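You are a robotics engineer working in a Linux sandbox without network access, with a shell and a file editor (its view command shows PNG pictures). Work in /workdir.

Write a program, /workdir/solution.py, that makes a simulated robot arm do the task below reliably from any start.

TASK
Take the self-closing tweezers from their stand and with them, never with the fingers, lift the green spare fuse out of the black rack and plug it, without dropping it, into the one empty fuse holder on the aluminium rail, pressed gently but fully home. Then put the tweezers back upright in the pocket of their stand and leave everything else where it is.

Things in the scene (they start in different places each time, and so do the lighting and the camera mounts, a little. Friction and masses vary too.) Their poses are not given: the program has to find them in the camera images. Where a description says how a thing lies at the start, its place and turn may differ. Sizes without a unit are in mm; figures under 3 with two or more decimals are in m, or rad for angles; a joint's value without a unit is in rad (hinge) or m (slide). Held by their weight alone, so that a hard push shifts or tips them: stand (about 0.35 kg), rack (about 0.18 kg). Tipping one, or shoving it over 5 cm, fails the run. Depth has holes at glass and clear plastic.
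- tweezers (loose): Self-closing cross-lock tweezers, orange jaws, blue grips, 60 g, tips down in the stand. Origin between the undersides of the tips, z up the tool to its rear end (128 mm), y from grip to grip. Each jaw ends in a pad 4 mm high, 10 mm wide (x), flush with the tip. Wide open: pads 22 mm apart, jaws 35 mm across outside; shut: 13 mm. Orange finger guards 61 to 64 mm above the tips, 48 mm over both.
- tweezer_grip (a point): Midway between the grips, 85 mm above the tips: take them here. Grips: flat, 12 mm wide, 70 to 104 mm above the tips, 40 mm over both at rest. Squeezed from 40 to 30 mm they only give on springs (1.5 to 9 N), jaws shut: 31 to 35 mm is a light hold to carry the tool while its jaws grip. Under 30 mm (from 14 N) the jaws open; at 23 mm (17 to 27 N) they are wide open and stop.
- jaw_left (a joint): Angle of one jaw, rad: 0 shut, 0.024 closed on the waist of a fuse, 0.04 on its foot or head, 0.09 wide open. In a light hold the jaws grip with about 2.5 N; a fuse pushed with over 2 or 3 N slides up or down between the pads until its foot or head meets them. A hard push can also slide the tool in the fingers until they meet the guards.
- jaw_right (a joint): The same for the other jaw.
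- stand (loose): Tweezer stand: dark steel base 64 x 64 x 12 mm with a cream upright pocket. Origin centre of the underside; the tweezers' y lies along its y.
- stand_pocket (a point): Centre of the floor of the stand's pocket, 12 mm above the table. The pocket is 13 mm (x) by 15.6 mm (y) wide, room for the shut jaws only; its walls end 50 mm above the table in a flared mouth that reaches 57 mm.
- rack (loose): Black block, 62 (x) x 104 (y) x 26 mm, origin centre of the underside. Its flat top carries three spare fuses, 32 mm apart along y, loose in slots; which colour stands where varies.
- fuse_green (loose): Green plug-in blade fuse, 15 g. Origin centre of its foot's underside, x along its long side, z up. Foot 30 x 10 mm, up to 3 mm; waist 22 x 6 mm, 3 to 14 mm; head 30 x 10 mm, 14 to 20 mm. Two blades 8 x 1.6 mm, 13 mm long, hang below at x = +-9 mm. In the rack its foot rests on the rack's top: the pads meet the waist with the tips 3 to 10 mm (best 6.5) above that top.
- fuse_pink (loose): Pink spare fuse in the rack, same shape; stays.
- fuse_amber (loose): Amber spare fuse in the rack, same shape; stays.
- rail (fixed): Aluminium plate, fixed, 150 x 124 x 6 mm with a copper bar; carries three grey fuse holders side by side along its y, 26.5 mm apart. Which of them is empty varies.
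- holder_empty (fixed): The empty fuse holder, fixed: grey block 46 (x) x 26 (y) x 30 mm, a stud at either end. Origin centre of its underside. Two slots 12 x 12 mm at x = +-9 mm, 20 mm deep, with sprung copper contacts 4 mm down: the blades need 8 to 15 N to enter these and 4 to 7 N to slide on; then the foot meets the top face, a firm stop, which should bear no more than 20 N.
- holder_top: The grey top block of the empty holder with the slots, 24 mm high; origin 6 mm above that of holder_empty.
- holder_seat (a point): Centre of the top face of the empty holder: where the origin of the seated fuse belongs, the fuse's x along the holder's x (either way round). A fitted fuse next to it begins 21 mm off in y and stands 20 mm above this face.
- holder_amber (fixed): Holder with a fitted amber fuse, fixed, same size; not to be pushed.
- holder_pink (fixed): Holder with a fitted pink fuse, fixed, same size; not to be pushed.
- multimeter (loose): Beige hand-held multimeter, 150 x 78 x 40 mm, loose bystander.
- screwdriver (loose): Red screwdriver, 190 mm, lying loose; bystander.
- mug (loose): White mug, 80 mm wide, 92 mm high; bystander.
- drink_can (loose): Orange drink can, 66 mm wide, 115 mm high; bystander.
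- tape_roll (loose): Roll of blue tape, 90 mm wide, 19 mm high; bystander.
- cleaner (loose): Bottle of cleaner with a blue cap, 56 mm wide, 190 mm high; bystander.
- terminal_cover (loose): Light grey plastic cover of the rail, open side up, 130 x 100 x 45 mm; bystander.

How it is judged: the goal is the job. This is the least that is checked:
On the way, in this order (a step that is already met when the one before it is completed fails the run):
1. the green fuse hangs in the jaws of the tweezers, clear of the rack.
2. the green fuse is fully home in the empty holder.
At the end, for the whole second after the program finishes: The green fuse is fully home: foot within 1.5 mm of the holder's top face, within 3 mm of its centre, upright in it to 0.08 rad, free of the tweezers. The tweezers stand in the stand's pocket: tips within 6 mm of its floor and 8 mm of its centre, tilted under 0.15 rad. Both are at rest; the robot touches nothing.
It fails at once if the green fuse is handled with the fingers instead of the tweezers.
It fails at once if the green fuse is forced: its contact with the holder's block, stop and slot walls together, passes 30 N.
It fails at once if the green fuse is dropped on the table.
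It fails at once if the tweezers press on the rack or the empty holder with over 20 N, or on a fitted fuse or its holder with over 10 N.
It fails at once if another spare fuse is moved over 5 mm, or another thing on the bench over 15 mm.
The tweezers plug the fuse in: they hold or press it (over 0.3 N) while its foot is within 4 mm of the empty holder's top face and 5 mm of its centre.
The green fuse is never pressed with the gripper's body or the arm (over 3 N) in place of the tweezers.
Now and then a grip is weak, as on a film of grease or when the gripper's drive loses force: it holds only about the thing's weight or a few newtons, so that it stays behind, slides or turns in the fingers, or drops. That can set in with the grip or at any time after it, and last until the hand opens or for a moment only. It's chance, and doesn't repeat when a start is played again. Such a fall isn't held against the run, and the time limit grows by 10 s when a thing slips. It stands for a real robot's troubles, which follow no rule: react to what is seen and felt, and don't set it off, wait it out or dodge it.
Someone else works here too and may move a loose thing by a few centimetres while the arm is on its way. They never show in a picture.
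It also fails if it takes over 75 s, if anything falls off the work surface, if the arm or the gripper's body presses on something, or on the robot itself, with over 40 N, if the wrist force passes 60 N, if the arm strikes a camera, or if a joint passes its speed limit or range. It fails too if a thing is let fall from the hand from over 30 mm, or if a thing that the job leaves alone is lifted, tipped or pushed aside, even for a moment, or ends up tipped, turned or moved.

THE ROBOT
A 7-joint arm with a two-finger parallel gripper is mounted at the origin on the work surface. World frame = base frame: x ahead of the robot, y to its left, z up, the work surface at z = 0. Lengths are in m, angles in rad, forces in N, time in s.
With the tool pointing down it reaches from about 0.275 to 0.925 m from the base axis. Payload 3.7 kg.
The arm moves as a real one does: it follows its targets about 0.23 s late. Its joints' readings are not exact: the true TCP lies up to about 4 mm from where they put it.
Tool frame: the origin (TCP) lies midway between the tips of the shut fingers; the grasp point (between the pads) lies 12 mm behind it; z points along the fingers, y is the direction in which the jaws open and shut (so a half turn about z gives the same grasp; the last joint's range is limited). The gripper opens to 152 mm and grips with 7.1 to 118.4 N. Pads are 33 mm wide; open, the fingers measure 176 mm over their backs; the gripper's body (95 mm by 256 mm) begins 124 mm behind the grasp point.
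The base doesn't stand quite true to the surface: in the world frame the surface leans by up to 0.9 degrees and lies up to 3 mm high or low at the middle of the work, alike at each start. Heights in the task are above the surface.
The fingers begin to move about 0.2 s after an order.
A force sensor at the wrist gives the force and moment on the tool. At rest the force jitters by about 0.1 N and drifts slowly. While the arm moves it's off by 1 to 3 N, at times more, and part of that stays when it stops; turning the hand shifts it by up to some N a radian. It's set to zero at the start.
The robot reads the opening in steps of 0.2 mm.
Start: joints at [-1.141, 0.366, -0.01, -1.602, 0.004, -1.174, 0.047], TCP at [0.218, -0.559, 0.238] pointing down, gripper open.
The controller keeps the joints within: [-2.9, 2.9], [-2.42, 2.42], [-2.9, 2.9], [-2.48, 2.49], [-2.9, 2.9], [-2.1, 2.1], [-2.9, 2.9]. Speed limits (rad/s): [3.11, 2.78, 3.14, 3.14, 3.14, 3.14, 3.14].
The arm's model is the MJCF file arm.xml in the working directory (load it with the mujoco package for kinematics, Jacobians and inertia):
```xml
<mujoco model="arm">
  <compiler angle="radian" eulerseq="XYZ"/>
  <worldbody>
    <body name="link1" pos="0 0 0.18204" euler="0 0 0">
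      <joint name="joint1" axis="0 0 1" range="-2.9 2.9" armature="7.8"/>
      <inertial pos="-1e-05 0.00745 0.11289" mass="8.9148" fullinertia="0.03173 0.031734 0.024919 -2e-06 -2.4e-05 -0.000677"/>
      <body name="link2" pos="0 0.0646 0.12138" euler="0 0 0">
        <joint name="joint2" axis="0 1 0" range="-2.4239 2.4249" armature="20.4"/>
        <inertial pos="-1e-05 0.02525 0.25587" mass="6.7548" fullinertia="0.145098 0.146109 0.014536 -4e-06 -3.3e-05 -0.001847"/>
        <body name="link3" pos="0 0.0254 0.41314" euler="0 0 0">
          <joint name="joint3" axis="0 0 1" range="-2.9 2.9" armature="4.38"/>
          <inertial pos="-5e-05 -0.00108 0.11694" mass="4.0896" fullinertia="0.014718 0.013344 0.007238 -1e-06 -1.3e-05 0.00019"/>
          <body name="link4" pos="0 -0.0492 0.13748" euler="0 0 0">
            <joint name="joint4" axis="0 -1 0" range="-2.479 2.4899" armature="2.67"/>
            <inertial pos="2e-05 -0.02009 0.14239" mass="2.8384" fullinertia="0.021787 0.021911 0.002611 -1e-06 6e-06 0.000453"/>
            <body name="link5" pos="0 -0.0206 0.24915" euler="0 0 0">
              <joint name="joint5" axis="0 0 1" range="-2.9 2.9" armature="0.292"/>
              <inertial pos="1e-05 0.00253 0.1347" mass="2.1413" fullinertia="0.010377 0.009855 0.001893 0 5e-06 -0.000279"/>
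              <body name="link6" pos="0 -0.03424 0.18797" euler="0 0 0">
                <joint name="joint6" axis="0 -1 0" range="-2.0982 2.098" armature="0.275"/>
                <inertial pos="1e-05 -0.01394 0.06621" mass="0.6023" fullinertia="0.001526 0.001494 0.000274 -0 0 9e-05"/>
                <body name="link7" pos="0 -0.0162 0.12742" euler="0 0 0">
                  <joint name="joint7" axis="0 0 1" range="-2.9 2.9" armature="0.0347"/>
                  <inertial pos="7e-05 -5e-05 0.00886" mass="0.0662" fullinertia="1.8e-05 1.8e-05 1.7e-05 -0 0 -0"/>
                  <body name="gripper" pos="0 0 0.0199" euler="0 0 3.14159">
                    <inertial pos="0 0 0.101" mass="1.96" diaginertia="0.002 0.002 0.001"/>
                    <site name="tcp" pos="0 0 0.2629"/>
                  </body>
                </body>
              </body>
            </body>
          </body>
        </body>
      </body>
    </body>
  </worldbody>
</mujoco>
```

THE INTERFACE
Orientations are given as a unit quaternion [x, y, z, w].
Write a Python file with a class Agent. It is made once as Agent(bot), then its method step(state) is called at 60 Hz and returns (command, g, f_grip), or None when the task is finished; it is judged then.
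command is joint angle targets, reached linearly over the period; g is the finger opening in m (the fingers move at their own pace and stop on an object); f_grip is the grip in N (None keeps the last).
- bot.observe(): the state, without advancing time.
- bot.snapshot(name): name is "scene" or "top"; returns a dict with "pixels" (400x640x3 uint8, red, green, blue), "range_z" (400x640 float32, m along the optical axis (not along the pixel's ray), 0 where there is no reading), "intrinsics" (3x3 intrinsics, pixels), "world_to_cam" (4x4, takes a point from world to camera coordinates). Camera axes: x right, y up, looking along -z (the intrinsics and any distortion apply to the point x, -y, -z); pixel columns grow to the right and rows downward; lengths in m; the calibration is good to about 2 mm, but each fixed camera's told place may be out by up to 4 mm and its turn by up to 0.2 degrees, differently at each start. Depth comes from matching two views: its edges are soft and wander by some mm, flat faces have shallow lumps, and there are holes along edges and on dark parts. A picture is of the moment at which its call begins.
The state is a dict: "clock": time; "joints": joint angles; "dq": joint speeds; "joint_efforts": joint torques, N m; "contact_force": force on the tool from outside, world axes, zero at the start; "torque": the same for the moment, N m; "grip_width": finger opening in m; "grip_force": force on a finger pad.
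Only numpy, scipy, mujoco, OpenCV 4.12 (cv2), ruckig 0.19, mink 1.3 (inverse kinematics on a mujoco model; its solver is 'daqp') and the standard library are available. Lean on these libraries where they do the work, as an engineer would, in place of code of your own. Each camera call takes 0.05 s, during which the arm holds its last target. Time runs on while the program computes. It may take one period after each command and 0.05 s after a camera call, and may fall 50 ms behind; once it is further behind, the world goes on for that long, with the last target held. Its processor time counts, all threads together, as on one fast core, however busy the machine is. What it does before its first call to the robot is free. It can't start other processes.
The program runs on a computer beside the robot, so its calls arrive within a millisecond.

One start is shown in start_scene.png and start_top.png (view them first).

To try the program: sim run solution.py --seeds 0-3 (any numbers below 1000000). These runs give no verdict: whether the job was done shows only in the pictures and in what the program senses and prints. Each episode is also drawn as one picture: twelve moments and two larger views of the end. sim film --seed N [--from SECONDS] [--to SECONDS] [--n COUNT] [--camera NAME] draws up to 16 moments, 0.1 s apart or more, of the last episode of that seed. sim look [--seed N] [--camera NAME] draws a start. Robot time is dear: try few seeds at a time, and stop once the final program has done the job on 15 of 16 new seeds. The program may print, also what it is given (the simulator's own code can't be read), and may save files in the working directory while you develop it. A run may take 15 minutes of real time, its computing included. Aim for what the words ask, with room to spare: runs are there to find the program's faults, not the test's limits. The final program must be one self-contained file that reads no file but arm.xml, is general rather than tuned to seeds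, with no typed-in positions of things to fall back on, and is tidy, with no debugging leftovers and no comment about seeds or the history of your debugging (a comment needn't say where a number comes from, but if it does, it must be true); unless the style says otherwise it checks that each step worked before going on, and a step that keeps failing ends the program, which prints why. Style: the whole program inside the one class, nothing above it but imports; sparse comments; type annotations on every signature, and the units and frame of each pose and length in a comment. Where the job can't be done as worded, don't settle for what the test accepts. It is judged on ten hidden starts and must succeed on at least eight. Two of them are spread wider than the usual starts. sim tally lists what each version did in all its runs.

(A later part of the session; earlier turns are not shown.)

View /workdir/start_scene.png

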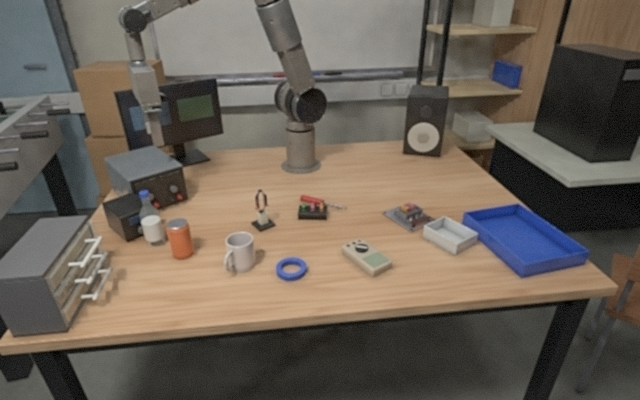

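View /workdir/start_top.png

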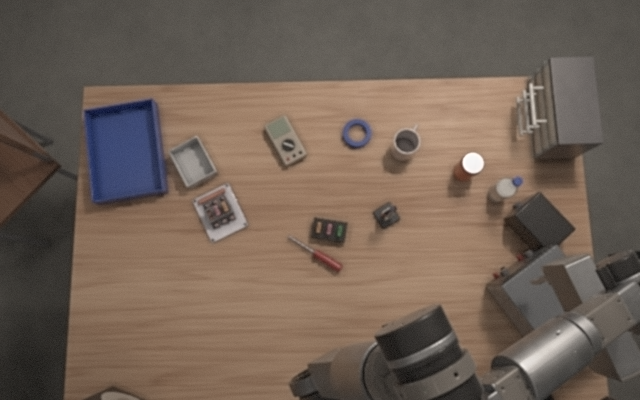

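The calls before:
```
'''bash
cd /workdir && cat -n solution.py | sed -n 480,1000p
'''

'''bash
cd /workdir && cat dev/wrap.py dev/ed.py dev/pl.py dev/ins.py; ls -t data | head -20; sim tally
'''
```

```text
   480	    def _site(self, name: str, height: float) -> np.ndarray:
   481	        """Bench pose of the pocket, the green fuse's slot or the empty holder, at a height (m)."""
   482	        x, y, yaw = self.places[name]
   483	        across = {"stand": 0.0, "rack": self.RACK_PITCH * self.green, "rail": self.RAIL_PITCH * self.empty}
   484	        site = self._pose(x, y, height, yaw) @ self._pose(0, across[name], 0)
   485	        return site if np.cos(yaw) >= 0 else site @ self._pose(0, 0, 0, np.pi)
   486	
   487	    def _aim(self, name: str, height: float) -> np.ndarray:
   488	        """The target that puts the tips or the fuse upright over a site at a bench height (m)."""
   489	        site = self._site(name, height)
   490	        goal = self._coordinates(site)
   491	        goal[4] = -self.turned
   492	        for _ in range(2):
   493	            goal[:3] += site[:3, 3] - self._held("fuse", self._pose(*goal))[:3, 3]
   494	        return goal
   495	
   496	    def _learn(self, point: str, position: np.ndarray, axis: np.ndarray, sigma: float) -> None:
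   497	        """Kalman update with a point's bench position (m), known along one axis to sigma (m)."""
   498	        pose, jacobian = self._chain(point, self._hand())
   499	        row = axis @ jacobian
   500	        gain = self.covariance @ row / (row @ self.covariance @ row + sigma ** 2)
   501	        self.error += gain * (axis @ (position - pose[:3, 3]) - row @ self.error)
   502	        self.covariance -= np.outer(gain, row @ self.covariance)
   503	
   504	    def _learn_height(self, height: float) -> None:
   505	        self._learn("fuse", np.array([0, 0, height]), np.array([0, 0, 1.0]), 0.0004)
   506	
   507	    def _reset(self, entry: int, value: float, sigma: float = 0.0) -> None:
   508	        self.covariance[entry, :] = self.covariance[:, entry] = 0.0
   509	        self.error[entry], self.covariance[entry, entry] = value, sigma ** 2
   510	
   511	    def _forget_grasp(self) -> None:
   512	        self.slid = self.turned = 0.0
   513	        self._reset(self.TOOL_X, 0.0)
   514	        self._reset(self.TOOL_Y, 0.0)
   515	
   516	    def _sight(self, point: str, name: str, view: View, focus: tuple[str, ...]) -> tuple[np.ndarray, np.ndarray, float]:
   517	        """Bench position (m) of a point of the chain, the view's right and up axes, and the misfit."""
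   518	        position = self._held(point)[:3, 3]
   519	        ray = position - view["pose"][:3, 3]
   520	        axes = np.array([np.cross(ray, [0, 0, 1]), np.cross(np.cross(ray, [0, 0, 1]), ray)])
   521	        axes /= np.linalg.norm(axes, axis=1, keepdims=True)
   522	        parts = self._held_parts()
   523	
   524	        def build(shift: np.ndarray) -> list[Agent.Part]:
   525	            return self._placed(parts, self._pose(*(self.scene_shift[name] + shift @ axes)))
   526	
   527	        shift, misfit = self._fit(view, build, np.zeros(2), [0.001, 0.001], (2, 2, 1, 1, 0, 0, 0), focus, self.backdrop)
   528	        return position + shift @ axes, axes, misfit
   529	
   530	    def _sight_tool(self, name: str, view: View) -> bool:
   531	        """Updates where the tips or the fuse are; False if the tweezers have slipped."""
   532	        if self.state["grip_force"] < 0.3:
   533	            raise RuntimeError("the tweezers fell out of the fingers")
   534	        self._reset(self.TOOL_Y, 0.0, 0.002)
   535	        focus = ("fuse", "jaw") if self.loaded else ("jaw", "pad", "guard")
   536	        position, axes, misfit = self._sight("fuse", name, view, focus)
   537	        right, up = abs(axes @ (position - self._held("fuse")[:3, 3]))
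   538	        slipped = False
   539	        if misfit > 0.25 or right > 0.006 or up > 0.004:
   540	            slipped = self._measure_slip(name, view, axes[0])
   541	            position, axes, misfit = self._sight("fuse", name, view, focus)
   542	        if misfit < 0.4:
   543	            self._learn("fuse", position, axes[0], 0.0006)
   544	            self._learn("fuse", position, axes[1], 0.0015)
   545	        return not slipped or self._report(f"the tweezers hang {self.slid * 1e3:.0f} mm low, {self.turned:.2f} rad askew")
   546	
   547	    def _measure_slip(self, name: str, view: View, right: np.ndarray) -> bool:
   548	        """Fits the whole tool; takes over its slide and turn, and says so, if they have changed."""
   549	        before = self.slid, self.turned
   550	
   551	        def build(slip: np.ndarray) -> list[Agent.Part]:
   552	            self.slid, self.turned = slip[:2]
   553	            return self._placed(self._held_parts(), self._pose(*(self.scene_shift[name] + slip[2] * right)))
   554	
   555	        focus, steps = ("fuse", "jaw", "pad", "arm", "guard", "bow", "rear"), [0.001, 0.015, 0.001]
   556	        fits = [self._fit(view, build, np.array([slid, turned, 0]), steps, (2, 1, 1, 0), focus, self.backdrop)
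   557	                for slid in (0.005, 0.015, 0.025, 0.035) for turned in (-0.15, 0.0, 0.15)]
   558	        best = fits[np.argmin([misfit for _, misfit in fits])][0]
   559	        (slid, turned, _), misfit = self._fit(view, build, best, steps, (1, 0, 0, 0), focus, self.backdrop)
   560	        self.slid, self.turned = before
   561	        if misfit > 0.5:
   562	            return False
   563	        if abs(turned - self.turned) > 0.06:
   564	            self.slid, self.turned = max(slid, 0.0), turned
   565	        elif abs(slid - self.slid) > 0.004:
   566	            self.slid = max(slid, 0.0)
   567	        return (self.slid, self.turned) != before
   568	
   569	    def _held_parts(self) -> list[Part]:
   570	        width = self.state["grip_width"] * 1e3
   571	        parts = self._placed(self._fingers(width), self._held("hand"))
   572	        if self.tool_out:
   573	            parts += self._placed(self._tweezers(width, self._jaw_gap()), self._held("tips"))
   574	        if self.loaded:
   575	            blades = [self._box("blade", x, 0, -13, 0, 8, 1.6) for x in (-9, 9)]
   576	            parts += self._placed(self._fuse("fuse", 0, 0) + blades, self._held("fuse"))
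   577	        return parts
   578	
   579	    # ---- Finding things ----
   580	
   581	    def _survey(self) -> None:
   582	        top, scene = self._picture("top"), self._picture("scene")
   583	        self._level({"top": top, "scene": scene})
   584	        self.backdrop = scene
   585	        self.green = self.empty = 0
   586	        for name in self.THINGS:
   587	            self._locate(name, top, scene)
   588	
   589	    def _picture(self, camera: str) -> View:
   590	        shots = [self.bot.snapshot(camera)]
   591	        self.state = self.bot.observe()
   592	        shots += [self.bot.snapshot(camera) for _ in range(2)]
   593	        depths = np.array([shot["range_z"] for shot in shots])
   594	        told = np.linalg.inv(shots[0]["world_to_cam"]) @ np.diag([1, -1, -1, 1])
   595	        return {"rgb": np.mean([shot["pixels"] for shot in shots], axis=0, dtype=np.float32),
   596	                "depth": depths.sum(0) / np.maximum((depths > 0).sum(0), 1),
   597	                "K": shots[0]["intrinsics"], "pose": self.cameras.get(camera, told)}
   598	
   599	    def _level(self, views: dict[str, View]) -> None:
   600	        """Sets the bench frame, and corrects each camera so that it sees the surface at z = 0."""
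   601	        planes = {}
   602	        for camera, view in views.items():
   603	            points = self._cloud(view)[::2, ::2].reshape(-1, 3)
   604	            points = points[(abs(points - [0.55, 0, 0]) < [0.36, 0.6, 0.025]).all(1)]  # within the arm's reach
   605	            rows = np.c_[points[:, :2], np.ones(len(points))]
   606	            flat = np.ones(len(points), bool)
   607	            for limit in (0.012, 0.008, 0.006, 0.006):
   608	                planes[camera] = np.linalg.lstsq(rows[flat], points[flat, 2], rcond=None)[0]
   609	                flat = abs(points[:, 2] - rows @ planes[camera]) < limit
   610	
   611	        def levelling(plane: np.ndarray) -> np.ndarray:
   612	            pose = self._pose(0, 0, -plane[2])
   613	            pose[:3, :3] = Rotation.from_rotvec([-plane[1], plane[0], 0]).as_matrix()
   614	            return pose
   615	
   616	        self.to_bench = levelling(np.mean(list(planes.values()), axis=0))
   617	        for camera, view in views.items():
   618	            pose = levelling(planes[camera]) @ view["pose"]
   619	            pose[:2, 3] = (self.to_bench @ view["pose"])[:2, 3]
   620	            self.cameras[camera] = view["pose"] = pose
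   621	
   622	    def _locate(self, name: str, top: View, scene: View) -> None:
   623	        guesses = self._search(top, name, 2 if name == "stand" else 1)
   624	        if name == "rail":
   625	            place = guesses[0]
   626	            ends = [self._colour(top, self._pose(*place[:2], 0, place[2]), x, 0, 0.018) for x in (0.055, -0.055)]
   627	            place[2] += np.pi * np.argmax([(r - g) / r for r, g, _ in ends])
   628	            heads = self._heads(top, place, self.RAIL_PITCH, self.SEAT)
   629	            self.empty = int(np.argmin([r - min(g, b) for r, g, b in heads])) - 1
   630	        if name == "stand":
   631	            fits = [self._refine(name, top, np.r_[place[:2], yaw], True)
   632	                    for place in guesses for yaw in (-0.52, 0.0, 0.52)]
   633	            place = fits[np.argmin([misfit for _, misfit in fits])][0]
   634	            guesses = [place, place - [0, 0, np.copysign(np.pi / 2, place[2])]]
   635	            if self.tool_out:
   636	                guesses = [place for place in guesses if abs(np.cos(place[2] - self.places[name][2])) > 0.7]
   637	        usual = np.mean(list(self.scene_shift.values()) or [np.zeros(3)], axis=0)
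   638	        found = []
   639	        for guess in guesses:
   640	            place, misfit = self._refine(name, top, self._refine(name, top, guess, True)[0], True)
   641	            seen, scene_misfit = self._refine(name, scene, self._refine(name, scene, place + usual, False)[0], False)
   642	            agree = np.linalg.norm(seen - place - usual) < 0.015 and scene_misfit < 0.6
   643	            if name != "stand":
   644	                # Shadows bias the outline; the small features fix the position better.
   645	                place, seen = (self._refine(name, view, start, False, ("fuse", "slot", "screw"))[0]
   646	                               for view, start in ((top, place), (scene, seen)))
   647	            if misfit < 0.6:
   648	                found.append((misfit + min(scene_misfit, 0.5), place, seen - place if agree else usual))
   649	        if not found:
   650	            raise RuntimeError(f"cannot find the {name}")
   651	        _, self.places[name], self.scene_shift[name] = found[np.argmin([entry[0] for entry in found])]
   652	        if name == "rack":
   653	            heads = self._heads(top, self.places[name], self.RACK_PITCH, self.RACK_TOP)
   654	            self.green = int(np.argmax([g - r for r, g, _ in heads])) - 1
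   655	
   656	    def _heads(self, view: View, place: np.ndarray, pitch: float, foot: float) -> list[np.ndarray]:
   657	        """Colours where the heads of a row of three fuses would be; pitch and foot height in m."""
   658	        pose = self._pose(*place[:2], 0, place[2])
   659	        return [self._colour(view, pose, 0, k * pitch, foot + self.HEAD) for k in (-1, 0, 1)]
   660	
   661	    def _refine(self, name: str, view: View, place: np.ndarray, turn: bool,
   662	                focus: tuple[str, ...] = ("",)) -> tuple[np.ndarray, float]:
   663	        parts = self._thing(name)
   664	
   665	        def build(free: np.ndarray) -> list[Agent.Part]:
   666	            return self._placed(parts, self._pose(free[0], free[1], 0, free[2] if turn else place[2]))
   667	
   668	        steps = [0.001, 0.001, 0.03] if turn else [0.0015, 0.001]
   669	        blurs = (1, 0, 0, 0, 0, 0) if focus[0] else (2, 1, 1, 0, 0, 0)
   670	        free, misfit = self._fit(view, build, place[:len(steps)], steps, blurs, focus)
   671	        return np.r_[free, place[len(steps):]], misfit
   672	
   673	    def _is_seated(self, view: View) -> bool:
   674	        seat = self._pose(*self.scene_shift["rail"]) @ self._site("rail", self.SEAT)
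   675	
   676	        def build(offset: np.ndarray) -> list[Agent.Part]:
   677	            return self._placed(self._fuse("fuse", 0, 0), seat @ self._pose(0, *offset))
   678	
   679	        offset, misfit = self._fit(view, build, np.zeros(2), [0.001, 0.001], (1, 0, 0, 0), ("",), self.backdrop)
   680	        return bool(misfit < 0.4 and abs(offset).max() < 0.005)
   681	
   682	    def _is_standing(self, view: View) -> bool:
   683	        floor = self._pose(*self.scene_shift["stand"]) @ self._site("stand", self.POCKET_FLOOR)
   684	
   685	        def build(lean: np.ndarray) -> list[Agent.Part]:
   686	            pose = np.eye(4)
   687	            pose[:3, :3] = Rotation.from_rotvec([*lean, 0]).as_matrix()
   688	            return self._placed(self._tweezers(40, 0), floor @ pose)
   689	
   690	        focus = ("grip", "guard", "bow", "rear")
   691	        lean, misfit = self._fit(view, build, np.zeros(2), [0.01, 0.015], (2, 2, 1, 1, 0, 0), focus, self.backdrop)
   692	        return bool(misfit < 0.5 and np.linalg.norm(lean) < 0.15)
   693	
   694	    def _colour(self, view: View, pose: np.ndarray, x: float, y: float, z: float, reach: float = 0.003) -> np.ndarray:
   695	        """Mean colour of a patch about a point (m) in the frame of a bench pose."""
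   696	        points = np.array([[x + i * reach, y + j * reach, z, 1] for i in range(-2, 3) for j in (-1, 0, 1)])
   697	        columns, rows = np.rint(self._project(view, (points @ pose.T)[:, :3])).astype(int).T
   698	        return view["rgb"][rows.clip(0, 399), columns.clip(0, 639)].mean(0)
   699	
   700	    def _search(self, view: View, name: str, count: int) -> list[np.ndarray]:
   701	        """The likeliest rough places of a thing, by matching its plan to a map of height and darkness."""
   702	        cell, corner, shape = 0.004, np.array([0.15, -0.66]), (215, 330)  # m, bench frame
   703	        ceiling = 0.07  # m
   704	        parts = self._thing(name)
   705	        points = self._cloud(view)
   706	        cells = np.floor((points[..., :2] - corner) / cell).astype(int)
   707	        valid = (view["depth"] > 0) & ((cells >= 0) & (cells < shape)).all(-1) & (points[..., 2] < 0.3)
   708	        index = np.ravel_multi_index(cells[valid].T, shape)
   709	        height, light = points[valid][:, 2], view["rgb"].max(-1)[valid]
   710	        dark = np.clip(1.6 - 2 * light / np.median(light[abs(height) < 0.005]), 0, 1)
   711	        sums = [cv2.GaussianBlur(np.bincount(index, weights, np.prod(shape)).reshape(shape).astype(np.float32), (0, 0), 0.9)
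   712	                for weights in (height.clip(0, ceiling) * 1e3, dark * 30, None)]
   713	        maps = [total / (sums[2] + 1e-4) for total in sums[:2 if parts[0][0] == "dark" else 1]]
   714	        corners = self._corners(parts)
   715	        tops = corners[..., 2].max(1)
   716	        half = int(np.linalg.norm(corners[..., :2], axis=-1).max() / cell) + 4
   717	        yaws, costs = np.radians(np.arange(-90, 90, 10)), []
   718	        for yaw in yaws:
   719	            plan = np.zeros((2 * half + 1, 2 * half + 1, 2), np.float32)
   720	            outlines = (corners[..., :2] @ self._pose(0, 0, 0, yaw)[:2, :2].T / cell + half)[..., ::-1]
   721	            for k in np.argsort(tops):
   722	                hull = cv2.convexHull(np.rint(outlines[k] * 16).astype(np.int32))
   723	                cv2.fillConvexPoly(plan, hull, (min(tops[k], ceiling) * 1e3, 30 * (parts[k][0] == "dark")), cv2.LINE_8, 4)
   724	            mask = cv2.dilate((plan[..., 0] > 0).astype(np.float32), np.ones((5, 5)))
   725	            layers = cv2.split(cv2.GaussianBlur(plan, (0, 0), 1.1))
   726	            costs.append(sum(cv2.matchTemplate(seen, layer, cv2.TM_SQDIFF, mask=mask)
   727	                             for seen, layer in zip(maps, layers)) / mask.sum())
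   728	        costs, places = np.array(costs), []
   729	        centres = corner + (np.dstack(np.indices(costs.shape[1:])) + half + 0.5) * cell
   730	        taken = [place for other, place in self.places.items() if other != name]
   731	        for _ in range(count):
   732	            for place in taken + places:
   733	                costs[:, np.linalg.norm(centres - place[:2], axis=-1) < 0.055] = np.inf
   734	            k, i, j = np.unravel_index(costs.argmin(), costs.shape)
   735	            places.append(np.r_[centres[i, j], yaws[k]])
   736	        return places
   737	
   738	    # ---- Matching drawn boxes to a picture ----
   739	
   740	    def _fit(self, view: View, build: Callable[[np.ndarray], list[Part]], start: np.ndarray, steps: list[float],
   741	             blurs: tuple[int, ...], focus: tuple[str, ...] = ("",),
   742	             backdrop: View | None = None) -> tuple[np.ndarray, float]:
   743	        """Gauss-Newton fit of a model's parameters, coarse to fine; the faces' colours are free.
   744	
   745	        Returns the parameters and the share of the picture's detail left unexplained.
   746	        """
   747	        values = np.array(start, float)
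   748	        parts = build(values)
   749	        names = sorted({part[0] for part in parts})
   750	        in_focus = np.r_[False, np.repeat([name.startswith(focus) for name in names], 3)]
   751	        corners = self._corners([part for part in parts if part[0].startswith(focus)]).reshape(-1, 3)
   752	        outline = self._project(view, corners)
   753	        low = np.clip(outline.min(0).astype(int) - 6, 0, [632, 392])
   754	        high = np.clip(outline.max(0).astype(int) + 8, low + 8, [640, 400])
   755	        window = np.s_[low[1]:high[1], low[0]:high[0]]
   756	        draw = self._painter(view, names, low, high)
   757	        nearest = ((corners - view["pose"][:3, 3]) @ view["pose"][:3, 2]).min()
   758	        depth = view["depth"][window]
   759	        hidden = cv2.dilate(((depth > 0) & (depth < nearest - 0.04)).astype(np.uint8), np.ones((5, 5))) > 0
   760	        image = self._linear(view["rgb"][window])
   761	        clear = cv2.erode((draw(parts)[..., 0] > 0.99) * np.float32(~hidden), np.ones((3, 3)))[..., None] + 1e-6
   762	        if backdrop is None:
   763	            behind = self._blur(image * clear, 4) / self._blur(clear, 4)
   764	        else:
   765	            behind = self._linear(backdrop["rgb"][window])
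   766	            behind *= self._blur(image[..., :1] * clear, 3) / self._blur(behind[..., :1] * clear + 1e-9, 3)
   767	        grey = np.median(image, axis=(0, 1))
   768	        image, behind = image - grey, behind - grey
   769	        trust, lens = 1.0, 0.9  # lens blur in pixels
   770	
   771	        def detail(layers: np.ndarray, blur: int) -> np.ndarray:
   772	            layers = self._blur(layers, blur)
   773	            return (layers - 0.85 * self._blur(layers, 2.5 + blur)).reshape(depth.size, -1)
   774	
   775	        for blur in blurs:
   776	            cover = draw(build(values))
   777	            ring = cv2.getStructuringElement(cv2.MORPH_ELLIPSE, (5 + 2 * blur,) * 2)
   778	            near = (cv2.dilate((cover[..., in_focus].sum(-1) > 0.2).astype(np.uint8), ring) * ~hidden).ravel() > 0
   779	            if near.sum() < 20:
   780	                return values, 1.0
   781	            weight = np.float32(trust * near)[:, None]
   782	            faces = 1 + np.flatnonzero(cover[..., 1:].any((0, 1)))
   783	            basis = detail(self._blur(cover[..., faces], lens), blur)
   784	            wanted = detail(image - self._blur(cover[..., :1], lens) * behind, blur)
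   785	            normal = (basis * weight).T @ basis + 0.003 * np.eye(len(faces))
   786	            solver = np.linalg.solve(normal, (basis * weight).T).astype(np.float32)
   787	            colours = solver @ wanted
   788	            residual = wanted - basis @ colours
   789	            slopes = []
   790	            for step in np.diag(steps):
   791	                change = (draw(build(values + step)) - draw(build(values - step))) / 2
   792	                slope = detail(self._blur(change[..., faces] @ colours, lens)
   793	                               + self._blur(change[..., :1], lens) * behind, blur)
   794	                slopes.append(((slope - basis @ (solver @ slope)) * np.sqrt(weight)).ravel())
   795	            slopes = np.array(slopes)
   796	            move = np.linalg.solve(slopes @ slopes.T + 2 * np.eye(len(steps)),
   797	                                   slopes @ (residual * np.sqrt(weight)).ravel())
   798	            values += np.clip(1.4 * move, -4, 4) * steps
   799	            squares = np.square(residual).sum(1)
   800	            trust = 1 / (1 + squares / (4 * np.median(squares[near]) + 4))
   801	        return values, float(squares[near].sum() / np.square(detail(image - behind, blurs[-1]))[near].sum())
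   802	
   803	    def _painter(self, view: View, names: list[str], low: np.ndarray,
   804	                 high: np.ndarray) -> Callable[[list[Part]], np.ndarray]:
   805	        """A ray caster for a pixel window: each pixel's share of backdrop and of every face."""
   806	        (width, height), layers = high - low, 1 + 3 * len(names)
   807	        rows, columns = np.indices((3 * height, 3 * width))
   808	        samples = np.array([(columns + (rows % 3 + 0.5) / 3) / 3 - 0.5 + low[0],
   809	                            (rows + (2.5 - columns % 3) / 3) / 3 - 0.5 + low[1], np.ones(rows.shape)])
   810	        rays = np.tensordot(view["pose"][:3, :3] @ np.linalg.inv(view["K"]), samples, 1).astype(np.float32)
   811	        pixel = (rows // 3 * width + columns // 3) * layers
   812	
   813	        def draw(parts: list[Agent.Part]) -> np.ndarray:
   814	            depth, label = np.full(rows.shape, np.inf, np.float32), np.zeros(rows.shape, int)
   815	            outlines = (self._project(view, self._corners(parts)) - low + 0.5) * 3
   816	            firsts = (outlines.min(1) - 1).clip(0).astype(int)
   817	            lasts = (outlines.max(1) + 2).clip(0).astype(int)
   818	            for (name, pose, half), (u0, v0), (u1, v1) in zip(parts, firsts, lasts):
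   819	                box = np.s_[v0:v1, u0:u1]
   820	                eye = np.float32((view["pose"][:3, 3] - pose[:3, 3]) @ pose[:3, :3])[:, None, None]
   821	                rate = 1 / (np.tensordot(np.float32(pose[:3, :3].T), rays[:, v0:v1, u0:u1], 1) + 1e-12)
   822	                reach = np.float32(half)[:, None, None] * abs(rate)
   823	                enter = -eye * rate - reach
   824	                distance = enter.max(0)
   825	                hit = (distance < (reach - eye * rate).min(0)) & (distance < depth[box])
   826	                depth[box][hit] = distance[hit]
   827	                label[box][hit] = 1 + 3 * names.index(name) + enter[:, hit].argmax(0)
   828	            counts = np.bincount((pixel + label).ravel(), minlength=height * width * layers)
   829	            return counts.reshape(height, width, layers).astype(np.float32) / 9
   830	
   831	        return draw
   832	
   833	    @staticmethod
   834	    def _linear(rgb: np.ndarray) -> np.ndarray:
   835	        """Brightness and two colour differences in roughly linear light."""
   836	        mix = np.float32([[0.3, 0.59, 0.11], [0.75, -0.63, -0.12], [-0.25, -0.5, 0.75]])
   837	        return (rgb * rgb / 255) @ mix.T
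   838	
   839	    @staticmethod
   840	    def _blur(layers: np.ndarray, sigma: float) -> np.ndarray:
   841	        if not sigma:
   842	            return layers
   843	        layers = np.ascontiguousarray(layers)
   844	        return cv2.GaussianBlur(layers, (0, 0), sigma, borderType=cv2.BORDER_REPLICATE).reshape(layers.shape)
   845	
   846	    @staticmethod
   847	    def _cloud(view: View) -> np.ndarray:
   848	        rows, columns = np.indices(view["depth"].shape)
   849	        rays = np.dstack([columns, rows, np.ones(rows.shape)]) @ np.linalg.inv(view["K"]).T
   850	        return (rays * view["depth"][..., None]) @ view["pose"][:3, :3].T + view["pose"][:3, 3]
   851	
   852	    @staticmethod
   853	    def _project(view: View, points: np.ndarray) -> np.ndarray:
   854	        seen = (points - view["pose"][:3, 3]) @ view["pose"][:3, :3] @ view["K"].T
   855	        return seen[..., :2] / seen[..., 2:]
   856	
   857	    # ---- Box models; arguments in mm, in each thing's own frame ----
   858	
   859	    def _thing(self, name: str) -> list[Part]:
   860	        box = self._box
   861	        if name == "rack":
   862	            parts = [box("dark", 0, 0, 0, 26, 62, 104)]
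   863	            for k in (-1, 0, 1):
   864	                parts += self._fuse(f"fuse{k}", 32 * k, 26)
   865	        elif name == "stand":
   866	            parts = [box("dark", 0, 0, 0, 12, 64, 64), box("pocket", 0, 0, 12, 56.5, 23.5, 27),
   867	                     box("hole", 0, 0, 50, 56.6, 13, 15.6)]
   868	            if not self.tool_out:
   869	                parts += self._placed(self._tweezers(40, 0), self._pose(0, 0, self.POCKET_FLOOR))
   870	        else:
   871	            parts = [box("plate", 0, 0, 0, 6, 150, 124), box("block", 0, 0, 6, 36, 46, 79),
   872	                     box("base", 0, 0, 6, 14, 84, 79), box("bar", 55.5, 0, 14, 19, 15, 94)]
   873	            for side in (-1, 1):
   874	                parts += [box("screw", x, 55 * side, 6, 8, 6, 6) for x in (-68, 68)]
   875	                parts += [box("post", 55.5, 36 * side, 6, 14, 8, 8)]
   876	                parts += [box(f"stud{k}{side}", 34.5 * side, 26.5 * k, 14, 26, 7, 7) for k in (-1, 0, 1)]
   877	                parts += [box("slot", 9 * side, 26.5 * self.empty, 30, 36.1, 12, 12)]
   878	            for k in {-1, 0, 1} - {self.empty}:
   879	                parts += self._fuse(f"fuse{k}", 26.5 * k, 36)
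   880	        return parts
   881	
   882	    def _fuse(self, name: str, y: float, z: float) -> list[Part]:
   883	        return [self._box(name + "foot", 0, y, z, z + 3, 30, 10), self._box(name + "waist", 0, y, z + 3, z + 14, 22, 6),
   884	                self._box(name + "head", 0, y, z + 14, z + 20, 30, 10)]
   885	
   886	    def _tweezers(self, width: float, gap: float) -> list[Part]:
   887	        parts = [self._box("rear", 0, 0, 122, 128, 12, 8)]
   888	        for side in (-1, 1):
   889	            tip, knee, grip = side * (gap / 2 + 4.8), side * (gap * 0.375 + 4.8), side * (width / 2 - 2)
   890	            parts += [self._strip(f"jaw{side}", tip, 0, knee, 32, 10, 3.4),
   891	                      self._box("pad", 0, side * (gap / 2 + 1.6), 0, 4, 10, 3.2),
   892	                      self._strip(f"arm{side}", knee, 32, 5 * side - grip, 62, 7, 1.2),
   893	                      self._box("guard", 0, grip - side, 61, 64, 15, 14),
   894	                      self._strip(f"grip{side}", grip, 64, grip, 104, 12, 4),
   895	                      self._strip(f"bow{side}", grip, 104, 3 * side, 124, 12, 1.5)]
   896	        return parts
   897	
   898	    def _fingers(self, width: float) -> list[Part]:
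   899	        parts = []
   900	        for side in (-1, 1):
   901	            y = side * (width / 2 + 5.7)
   902	            parts += [self._strip(f"finger{side}", y, 0, y, 44, 32, 11.4),
   903	                      self._strip(f"shin{side}", y, 44, y + 9 * side, 81, 32, 11.4),
   904	                      self._strip(f"thigh{side}", y + 9 * side, 81, y + 3 * side, 136, 32, 11.4)]
   905	        return parts
   906	
   907	    @staticmethod
   908	    def _box(name: str, x: float, y: float, bottom: float, top: float, size_x: float, size_y: float) -> Part:
   909	        pose = np.eye(4)
   910	        pose[:3, 3] = np.array([x, y, (bottom + top) / 2]) / 1e3
   911	        return name, pose, np.array([size_x, size_y, top - bottom]) / 2e3
   912	
   913	    @staticmethod
   914	    def _strip(name: str, y0: float, z0: float, y1: float, z1: float, size_x: float, thickness: float) -> Part:
   915	        length = np.hypot(y1 - y0, z1 - z0)
   916	        cos, sin = (z1 - z0) / length, (y0 - y1) / length
   917	        pose = np.array([[1, 0, 0, 0], [0, cos, -sin, (y0 + y1) / 2e3], [0, sin, cos, (z0 + z1) / 2e3], [0, 0, 0, 1]])
   918	        return name, pose, np.array([size_x, thickness, length]) / 2e3
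   919	
   920	    @staticmethod
   921	    def _placed(parts: list[Part], pose: np.ndarray) -> list[Part]:
   922	        return [(name, pose @ own, half) for name, own, half in parts]
   923	
   924	    @staticmethod
   925	    def _corners(parts: list[Part]) -> np.ndarray:
   926	        signs = np.indices((2, 2, 2)).reshape(3, 8).T * 2 - 1
   927	        return np.array([(signs * half) @ pose[:3, :3].T + pose[:3, 3] for _, pose, half in parts])
```

```text
import sys, pickle, time, numpy as np
sys.path.insert(0,'/workdir')
import solution
np.set_printoptions(precision=2,suppress=True,linewidth=200)
class Agent(solution.Agent):
    def __init__(s,bot):
        s.log=[];s.views=[];s.ev=[];s.t0=f'{time.time():.6f}'
        super().__init__(bot);print('ID',s.t0)
    quiet=False
    def _job(s):
        try:yield from super()._job()
        except RuntimeError:
            s._picture('top');raise
        s._picture('top')
    def _is_seated(s,v):
        f=s._fit
        def g(*a):
            r=f(*a);s.say('seated',r[0]*1e3,round(r[1],2));return r
        s._fit=g;r=super()._is_seated(v);del s._fit;return r
    def _is_standing(s,v):
        f=s._fit
        def g(*a):
            r=f(*a);s.say('standing',r[0],round(r[1],2));return r
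        s._fit=g;r=super()._is_standing(v);del s._fit;return r
    def _set_fingers(s,*a):
        yield from super()._set_fingers(*a)
        if a[0]<.033:s.say('grip',round(s.state['grip_width']*1e3,1),round(s.state['grip_force'],2))
    def _learn_height(s,h):
        s.say('HEIGHT innov',round((h-s._held('fuse')[2,3])*1e3,2),'raw',round((h-s._chain('fuse',s._hand())[0][2,3])*1e3,2));super()._learn_height(h)
    def _locate(s,name,top,scene):
        s.quiet=True;super()._locate(name,top,scene);s.quiet=False;s.say('locate',name,s.places[name]*[1e3,1e3,1],s.scene_shift[name]*1e3,s.green,s.empty)
    def say(s,*a):print(f"[{s.state['clock']:.1f}]",*a)
    def _picture(s,c):
        v=super()._picture(c)
        s.views.append(dict(cam=c,t=s.state['clock'],rgb=(v['rgb']*3).round().astype(np.uint16),depth=v['depth'].astype(np.float16) if s.cameras else v['depth'].astype(np.float32),K=v['K'],pose=v['pose'].copy(),state=s.state,
            attrs=pickle.dumps({k:getattr(s,k,None) for k in 'error covariance slid turned places scene_shift tool_out loaded green empty to_bench'.split()})))
        return v
    def _sight(s,point,name,view,focus):
        r=super()._sight(point,name,view,focus);s.say('sight',point,name,(r[0]-s._held(point)[:3,3])*1e3,round(r[2],2));return r
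    def _refine(s,name,view,place,turn,*k):
        r=super()._refine(name,view,place,turn,*k);s.quiet or s.say('refine',name,r[0]*[1e3,1e3,1],(r[0]-place)*[1e3,1e3,1],round(r[1],2));return r
    def _lower(s,goal,speed,limit,zero):
        r=yield from super()._lower(goal,speed,limit,zero)
        r and s.say('lower',r,'z',round(s._held('fuse')[2,3]*1e3,2),'F',round(s.state['contact_force'][2]-zero,1),'gf',round(s.state['grip_force'],2),'o',(s._held('hand')-s._hand())[:3,3]*1e3,s.error[9:]*1e3,round(s.slid*1e3,1));return r
    def step(s,st):
        try:r=super().step(st)
        except Exception:
            s.save();raise
        s.log.append(np.r_[st['clock'],s.target[:3],s._hand()[:3,3],st['contact_force'],st['torque'],s.opening,st['grip_width'],st['grip_force'],s._held('fuse')[2,3],s.target[3],s.ik.q,st['joints']])
        if r is None:s.save()
        return r
    def save(s):
        solution.Agent._picture
        pickle.dump((np.array(s.log),s.views),open(f'data/run_{s.t0}.pkl','wb'))
s=open('solution.py').read()
def rep(a,b):
    global s
    assert s.count(a)>=1,a
    s=s.replace(a,b)
def between(a,b,new):
    global s
    i=s.index(a);j=s.index(b,i);s=s[:i]+new+s[j:]
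def save():open('solution.py','w').write(s)
import sys,pickle,glob,numpy as np;sys.path.insert(0,'dev');from plot import plot
f=glob.glob(f'data/run_*{sys.argv[1]}*')[0] if len(sys.argv)>1 and sys.argv[1]!='last' else sorted(glob.glob('data/run_*'))[-1]
L,V=pickle.load(open(f,'rb'))
if len(sys.argv)>2:L=L[(L[:,0]>float(sys.argv[2]))&(L[:,0]<float(sys.argv[3]))]
plot(L[:,0],[('held z',np.clip(L[:,16]*1e3,0,90)),('err',np.clip(L[:,4:7]-L[:,1:4],-.003,.003)*1e3),('F',L[:,7:10]),('T',L[:,10:13]),('w',np.clip(L[:,13:15],0,.05)*1e3),('gf',L[:,15])],'pics/a.png',H=180)
E=L[:,25:32]-np.array([np.interp(L[:,0]-.23,L[:,0],L[:,18+k]) for k in range(7)]).T
plot(L[:,0],[(f'j{k+1}',np.clip(E[:,k],-.005,.005)*1e3) for k in range(7)],'pics/c.png',H=130)
import sys;sys.path.insert(0,'dev')
from vw import *
from plot import plot
np.set_printoptions(precision=2,suppress=True,linewidth=200)
fs=sorted(glob.glob('data/run_*'))[-int(sys.argv[1]):];ims=[];crops=[]
for f in fs:
    L,V=load(f[9:-4]);a=agent(V[-1]);site=a._site('rail',.036)
    m=(np.linalg.norm(L[:,4:6]-site[:2,3],axis=1)<.02)&(L[:,16]<.058);t0=L[m,0].min() if m.any() else 0
    l=L[(L[:,0]>t0)&(L[:,0]<min(t0+25,(L[m,0].max() if m.any() else 10)))]
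    if len(l):
        T=(l[:,10:13]-l[5:20,10:13].mean(0))@site[:3,:3];e=(l[:,4:7]-l[:,1:4])@site[:3,:3]
        plot(l[:,0],[(f[-11:-4]+' hand z',np.clip(l[:,6]-l[:,6].min(),0,.025)*1e3),('Fz',l[:,9]-l[5:20,9].mean()),('Fx Fy',np.c_[-T[:,1],T[:,0]]/.32),('ex ey',np.clip(e[:,:2]*1e3,-2,2))],'pics/a.png',W=480,H=100);ims.append(cv2.imread('pics/a.png'))
    if V[-1]['cam']=='top':
        v=V[-1];V[0]['pose']=v['pose'];pl=a.places['rail'];P=a._pose(pl[0],pl[1],0,pl[2]);o=[]
        yy,xx=np.meshgrid(np.arange(48,-48,-.2),np.arange(30,-30,-.2))
        uv=a._project(v,np.dstack([xx/1e3,yy/1e3,xx*0+.056])@P[:3,:3].T+P[:3,3]).astype(np.float32)
        c=cv2.remap(v['rgb'],uv[...,0],uv[...,1],cv2.INTER_CUBIC).clip(0,255).astype(np.uint8)[...,::-1].copy()
        cf=c.astype(float);o=[]
        for k in(-1,0,1):
            u=int(240-132.5*k);p=cf[:,u-50:u+50];w=(p[...,1]-p[...,2]+.06*p[...,1]) if k==a.empty else p[...,2]-p[...,:2].min(-1)
            w=np.clip(w-.5*w.max(),0,None);r_,c_=np.indices(w.shape);o.append([(150-(r_*w).sum()/w.sum())/5,(50-(c_*w).sum()/w.sum())/5])
        o=np.array(o);print(f[-14:-4],'green rel nbrs x,y',o[a.empty+1]-np.delete(o,a.empty+1,0).mean(0))
        for k in(-1,0,1):cv2.rectangle(c,(int(240-132.5*k-25),75),(int(240-132.5*k+25),225),(255,0,0))
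        if len(l):ims[-1]=np.vstack([ims[-1],c[50:250]])
    elif len(l):ims[-1]=np.vstack([ims[-1],np.zeros((200,480,3),np.uint8)])
ims+=[ims[0]*0]*(-len(ims)%4)
cv2.imwrite('pics/a.png',np.vstack([np.hstack(ims[i:i+4]) for i in range(0,len(ims),4)]))
run_1799217102.318988.pkl
run_1799217074.915104.pkl
run_1799217076.701703.pkl
run_1799217070.997103.pkl
run_1799217009.164691.pkl
run_1799217008.938230.pkl
run_1799217009.316968.pkl
run_1799217009.271575.pkl
fits.pkl
cap_1799214850.576.pkl
cap_1799214850.217.pkl
cap_1799214850.221.pkl
cap_1799214850.173.pkl
cap_1799214844.949.pkl
cap_1799214844.950.pkl
cap_1799214844.895.pkl
cap_1799214844.874.pkl
exp1b.pkl
cap_1799214119.101.pkl
cap_1799214119.098.pkl
version 1, dev/cap.py: 4 runs, on seeds 0-3; peak wrist force 0 N, highest fall 0 mm, largest shift of a thing to be left alone 0 mm
version 2, dev/exp1.py: 1 runs, on seeds 0; peak wrist force 29 N, highest fall 0 mm, largest shift of a thing to be left alone 0 mm
version 3, dev/cap.py: 8 runs, on seeds 4-11; peak wrist force 0 N, highest fall 0 mm, largest shift of a thing to be left alone 0 mm
version 4, dev/wrap.py: 2 runs, on seeds 0; peak wrist force 13 N, highest fall 101 mm, largest shift of a thing to be left alone 2 mm
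version 5, dev/wrap.py: 1 runs, on seeds 0; peak wrist force 14 N, highest fall 2 mm, largest shift of a thing to be left alone 2 mm
version 6, dev/wrap15.py: 8 runs, on seeds 0-3; peak wrist force 16 N, highest fall 58 mm, largest shift of a thing to be left alone 2 mm
version 7, dev/wrap.py: 8 runs, on seeds 2-9; peak wrist force 16 N, highest fall 2 mm, largest shift of a thing to be left alone 0 mm
version 8, dev/wrap.py: 8 runs, on seeds 6-13; peak wrist force 22 N, highest fall 2 mm, largest shift of a thing to be left alone 0 mm
The program as it stands hasn't run.
```

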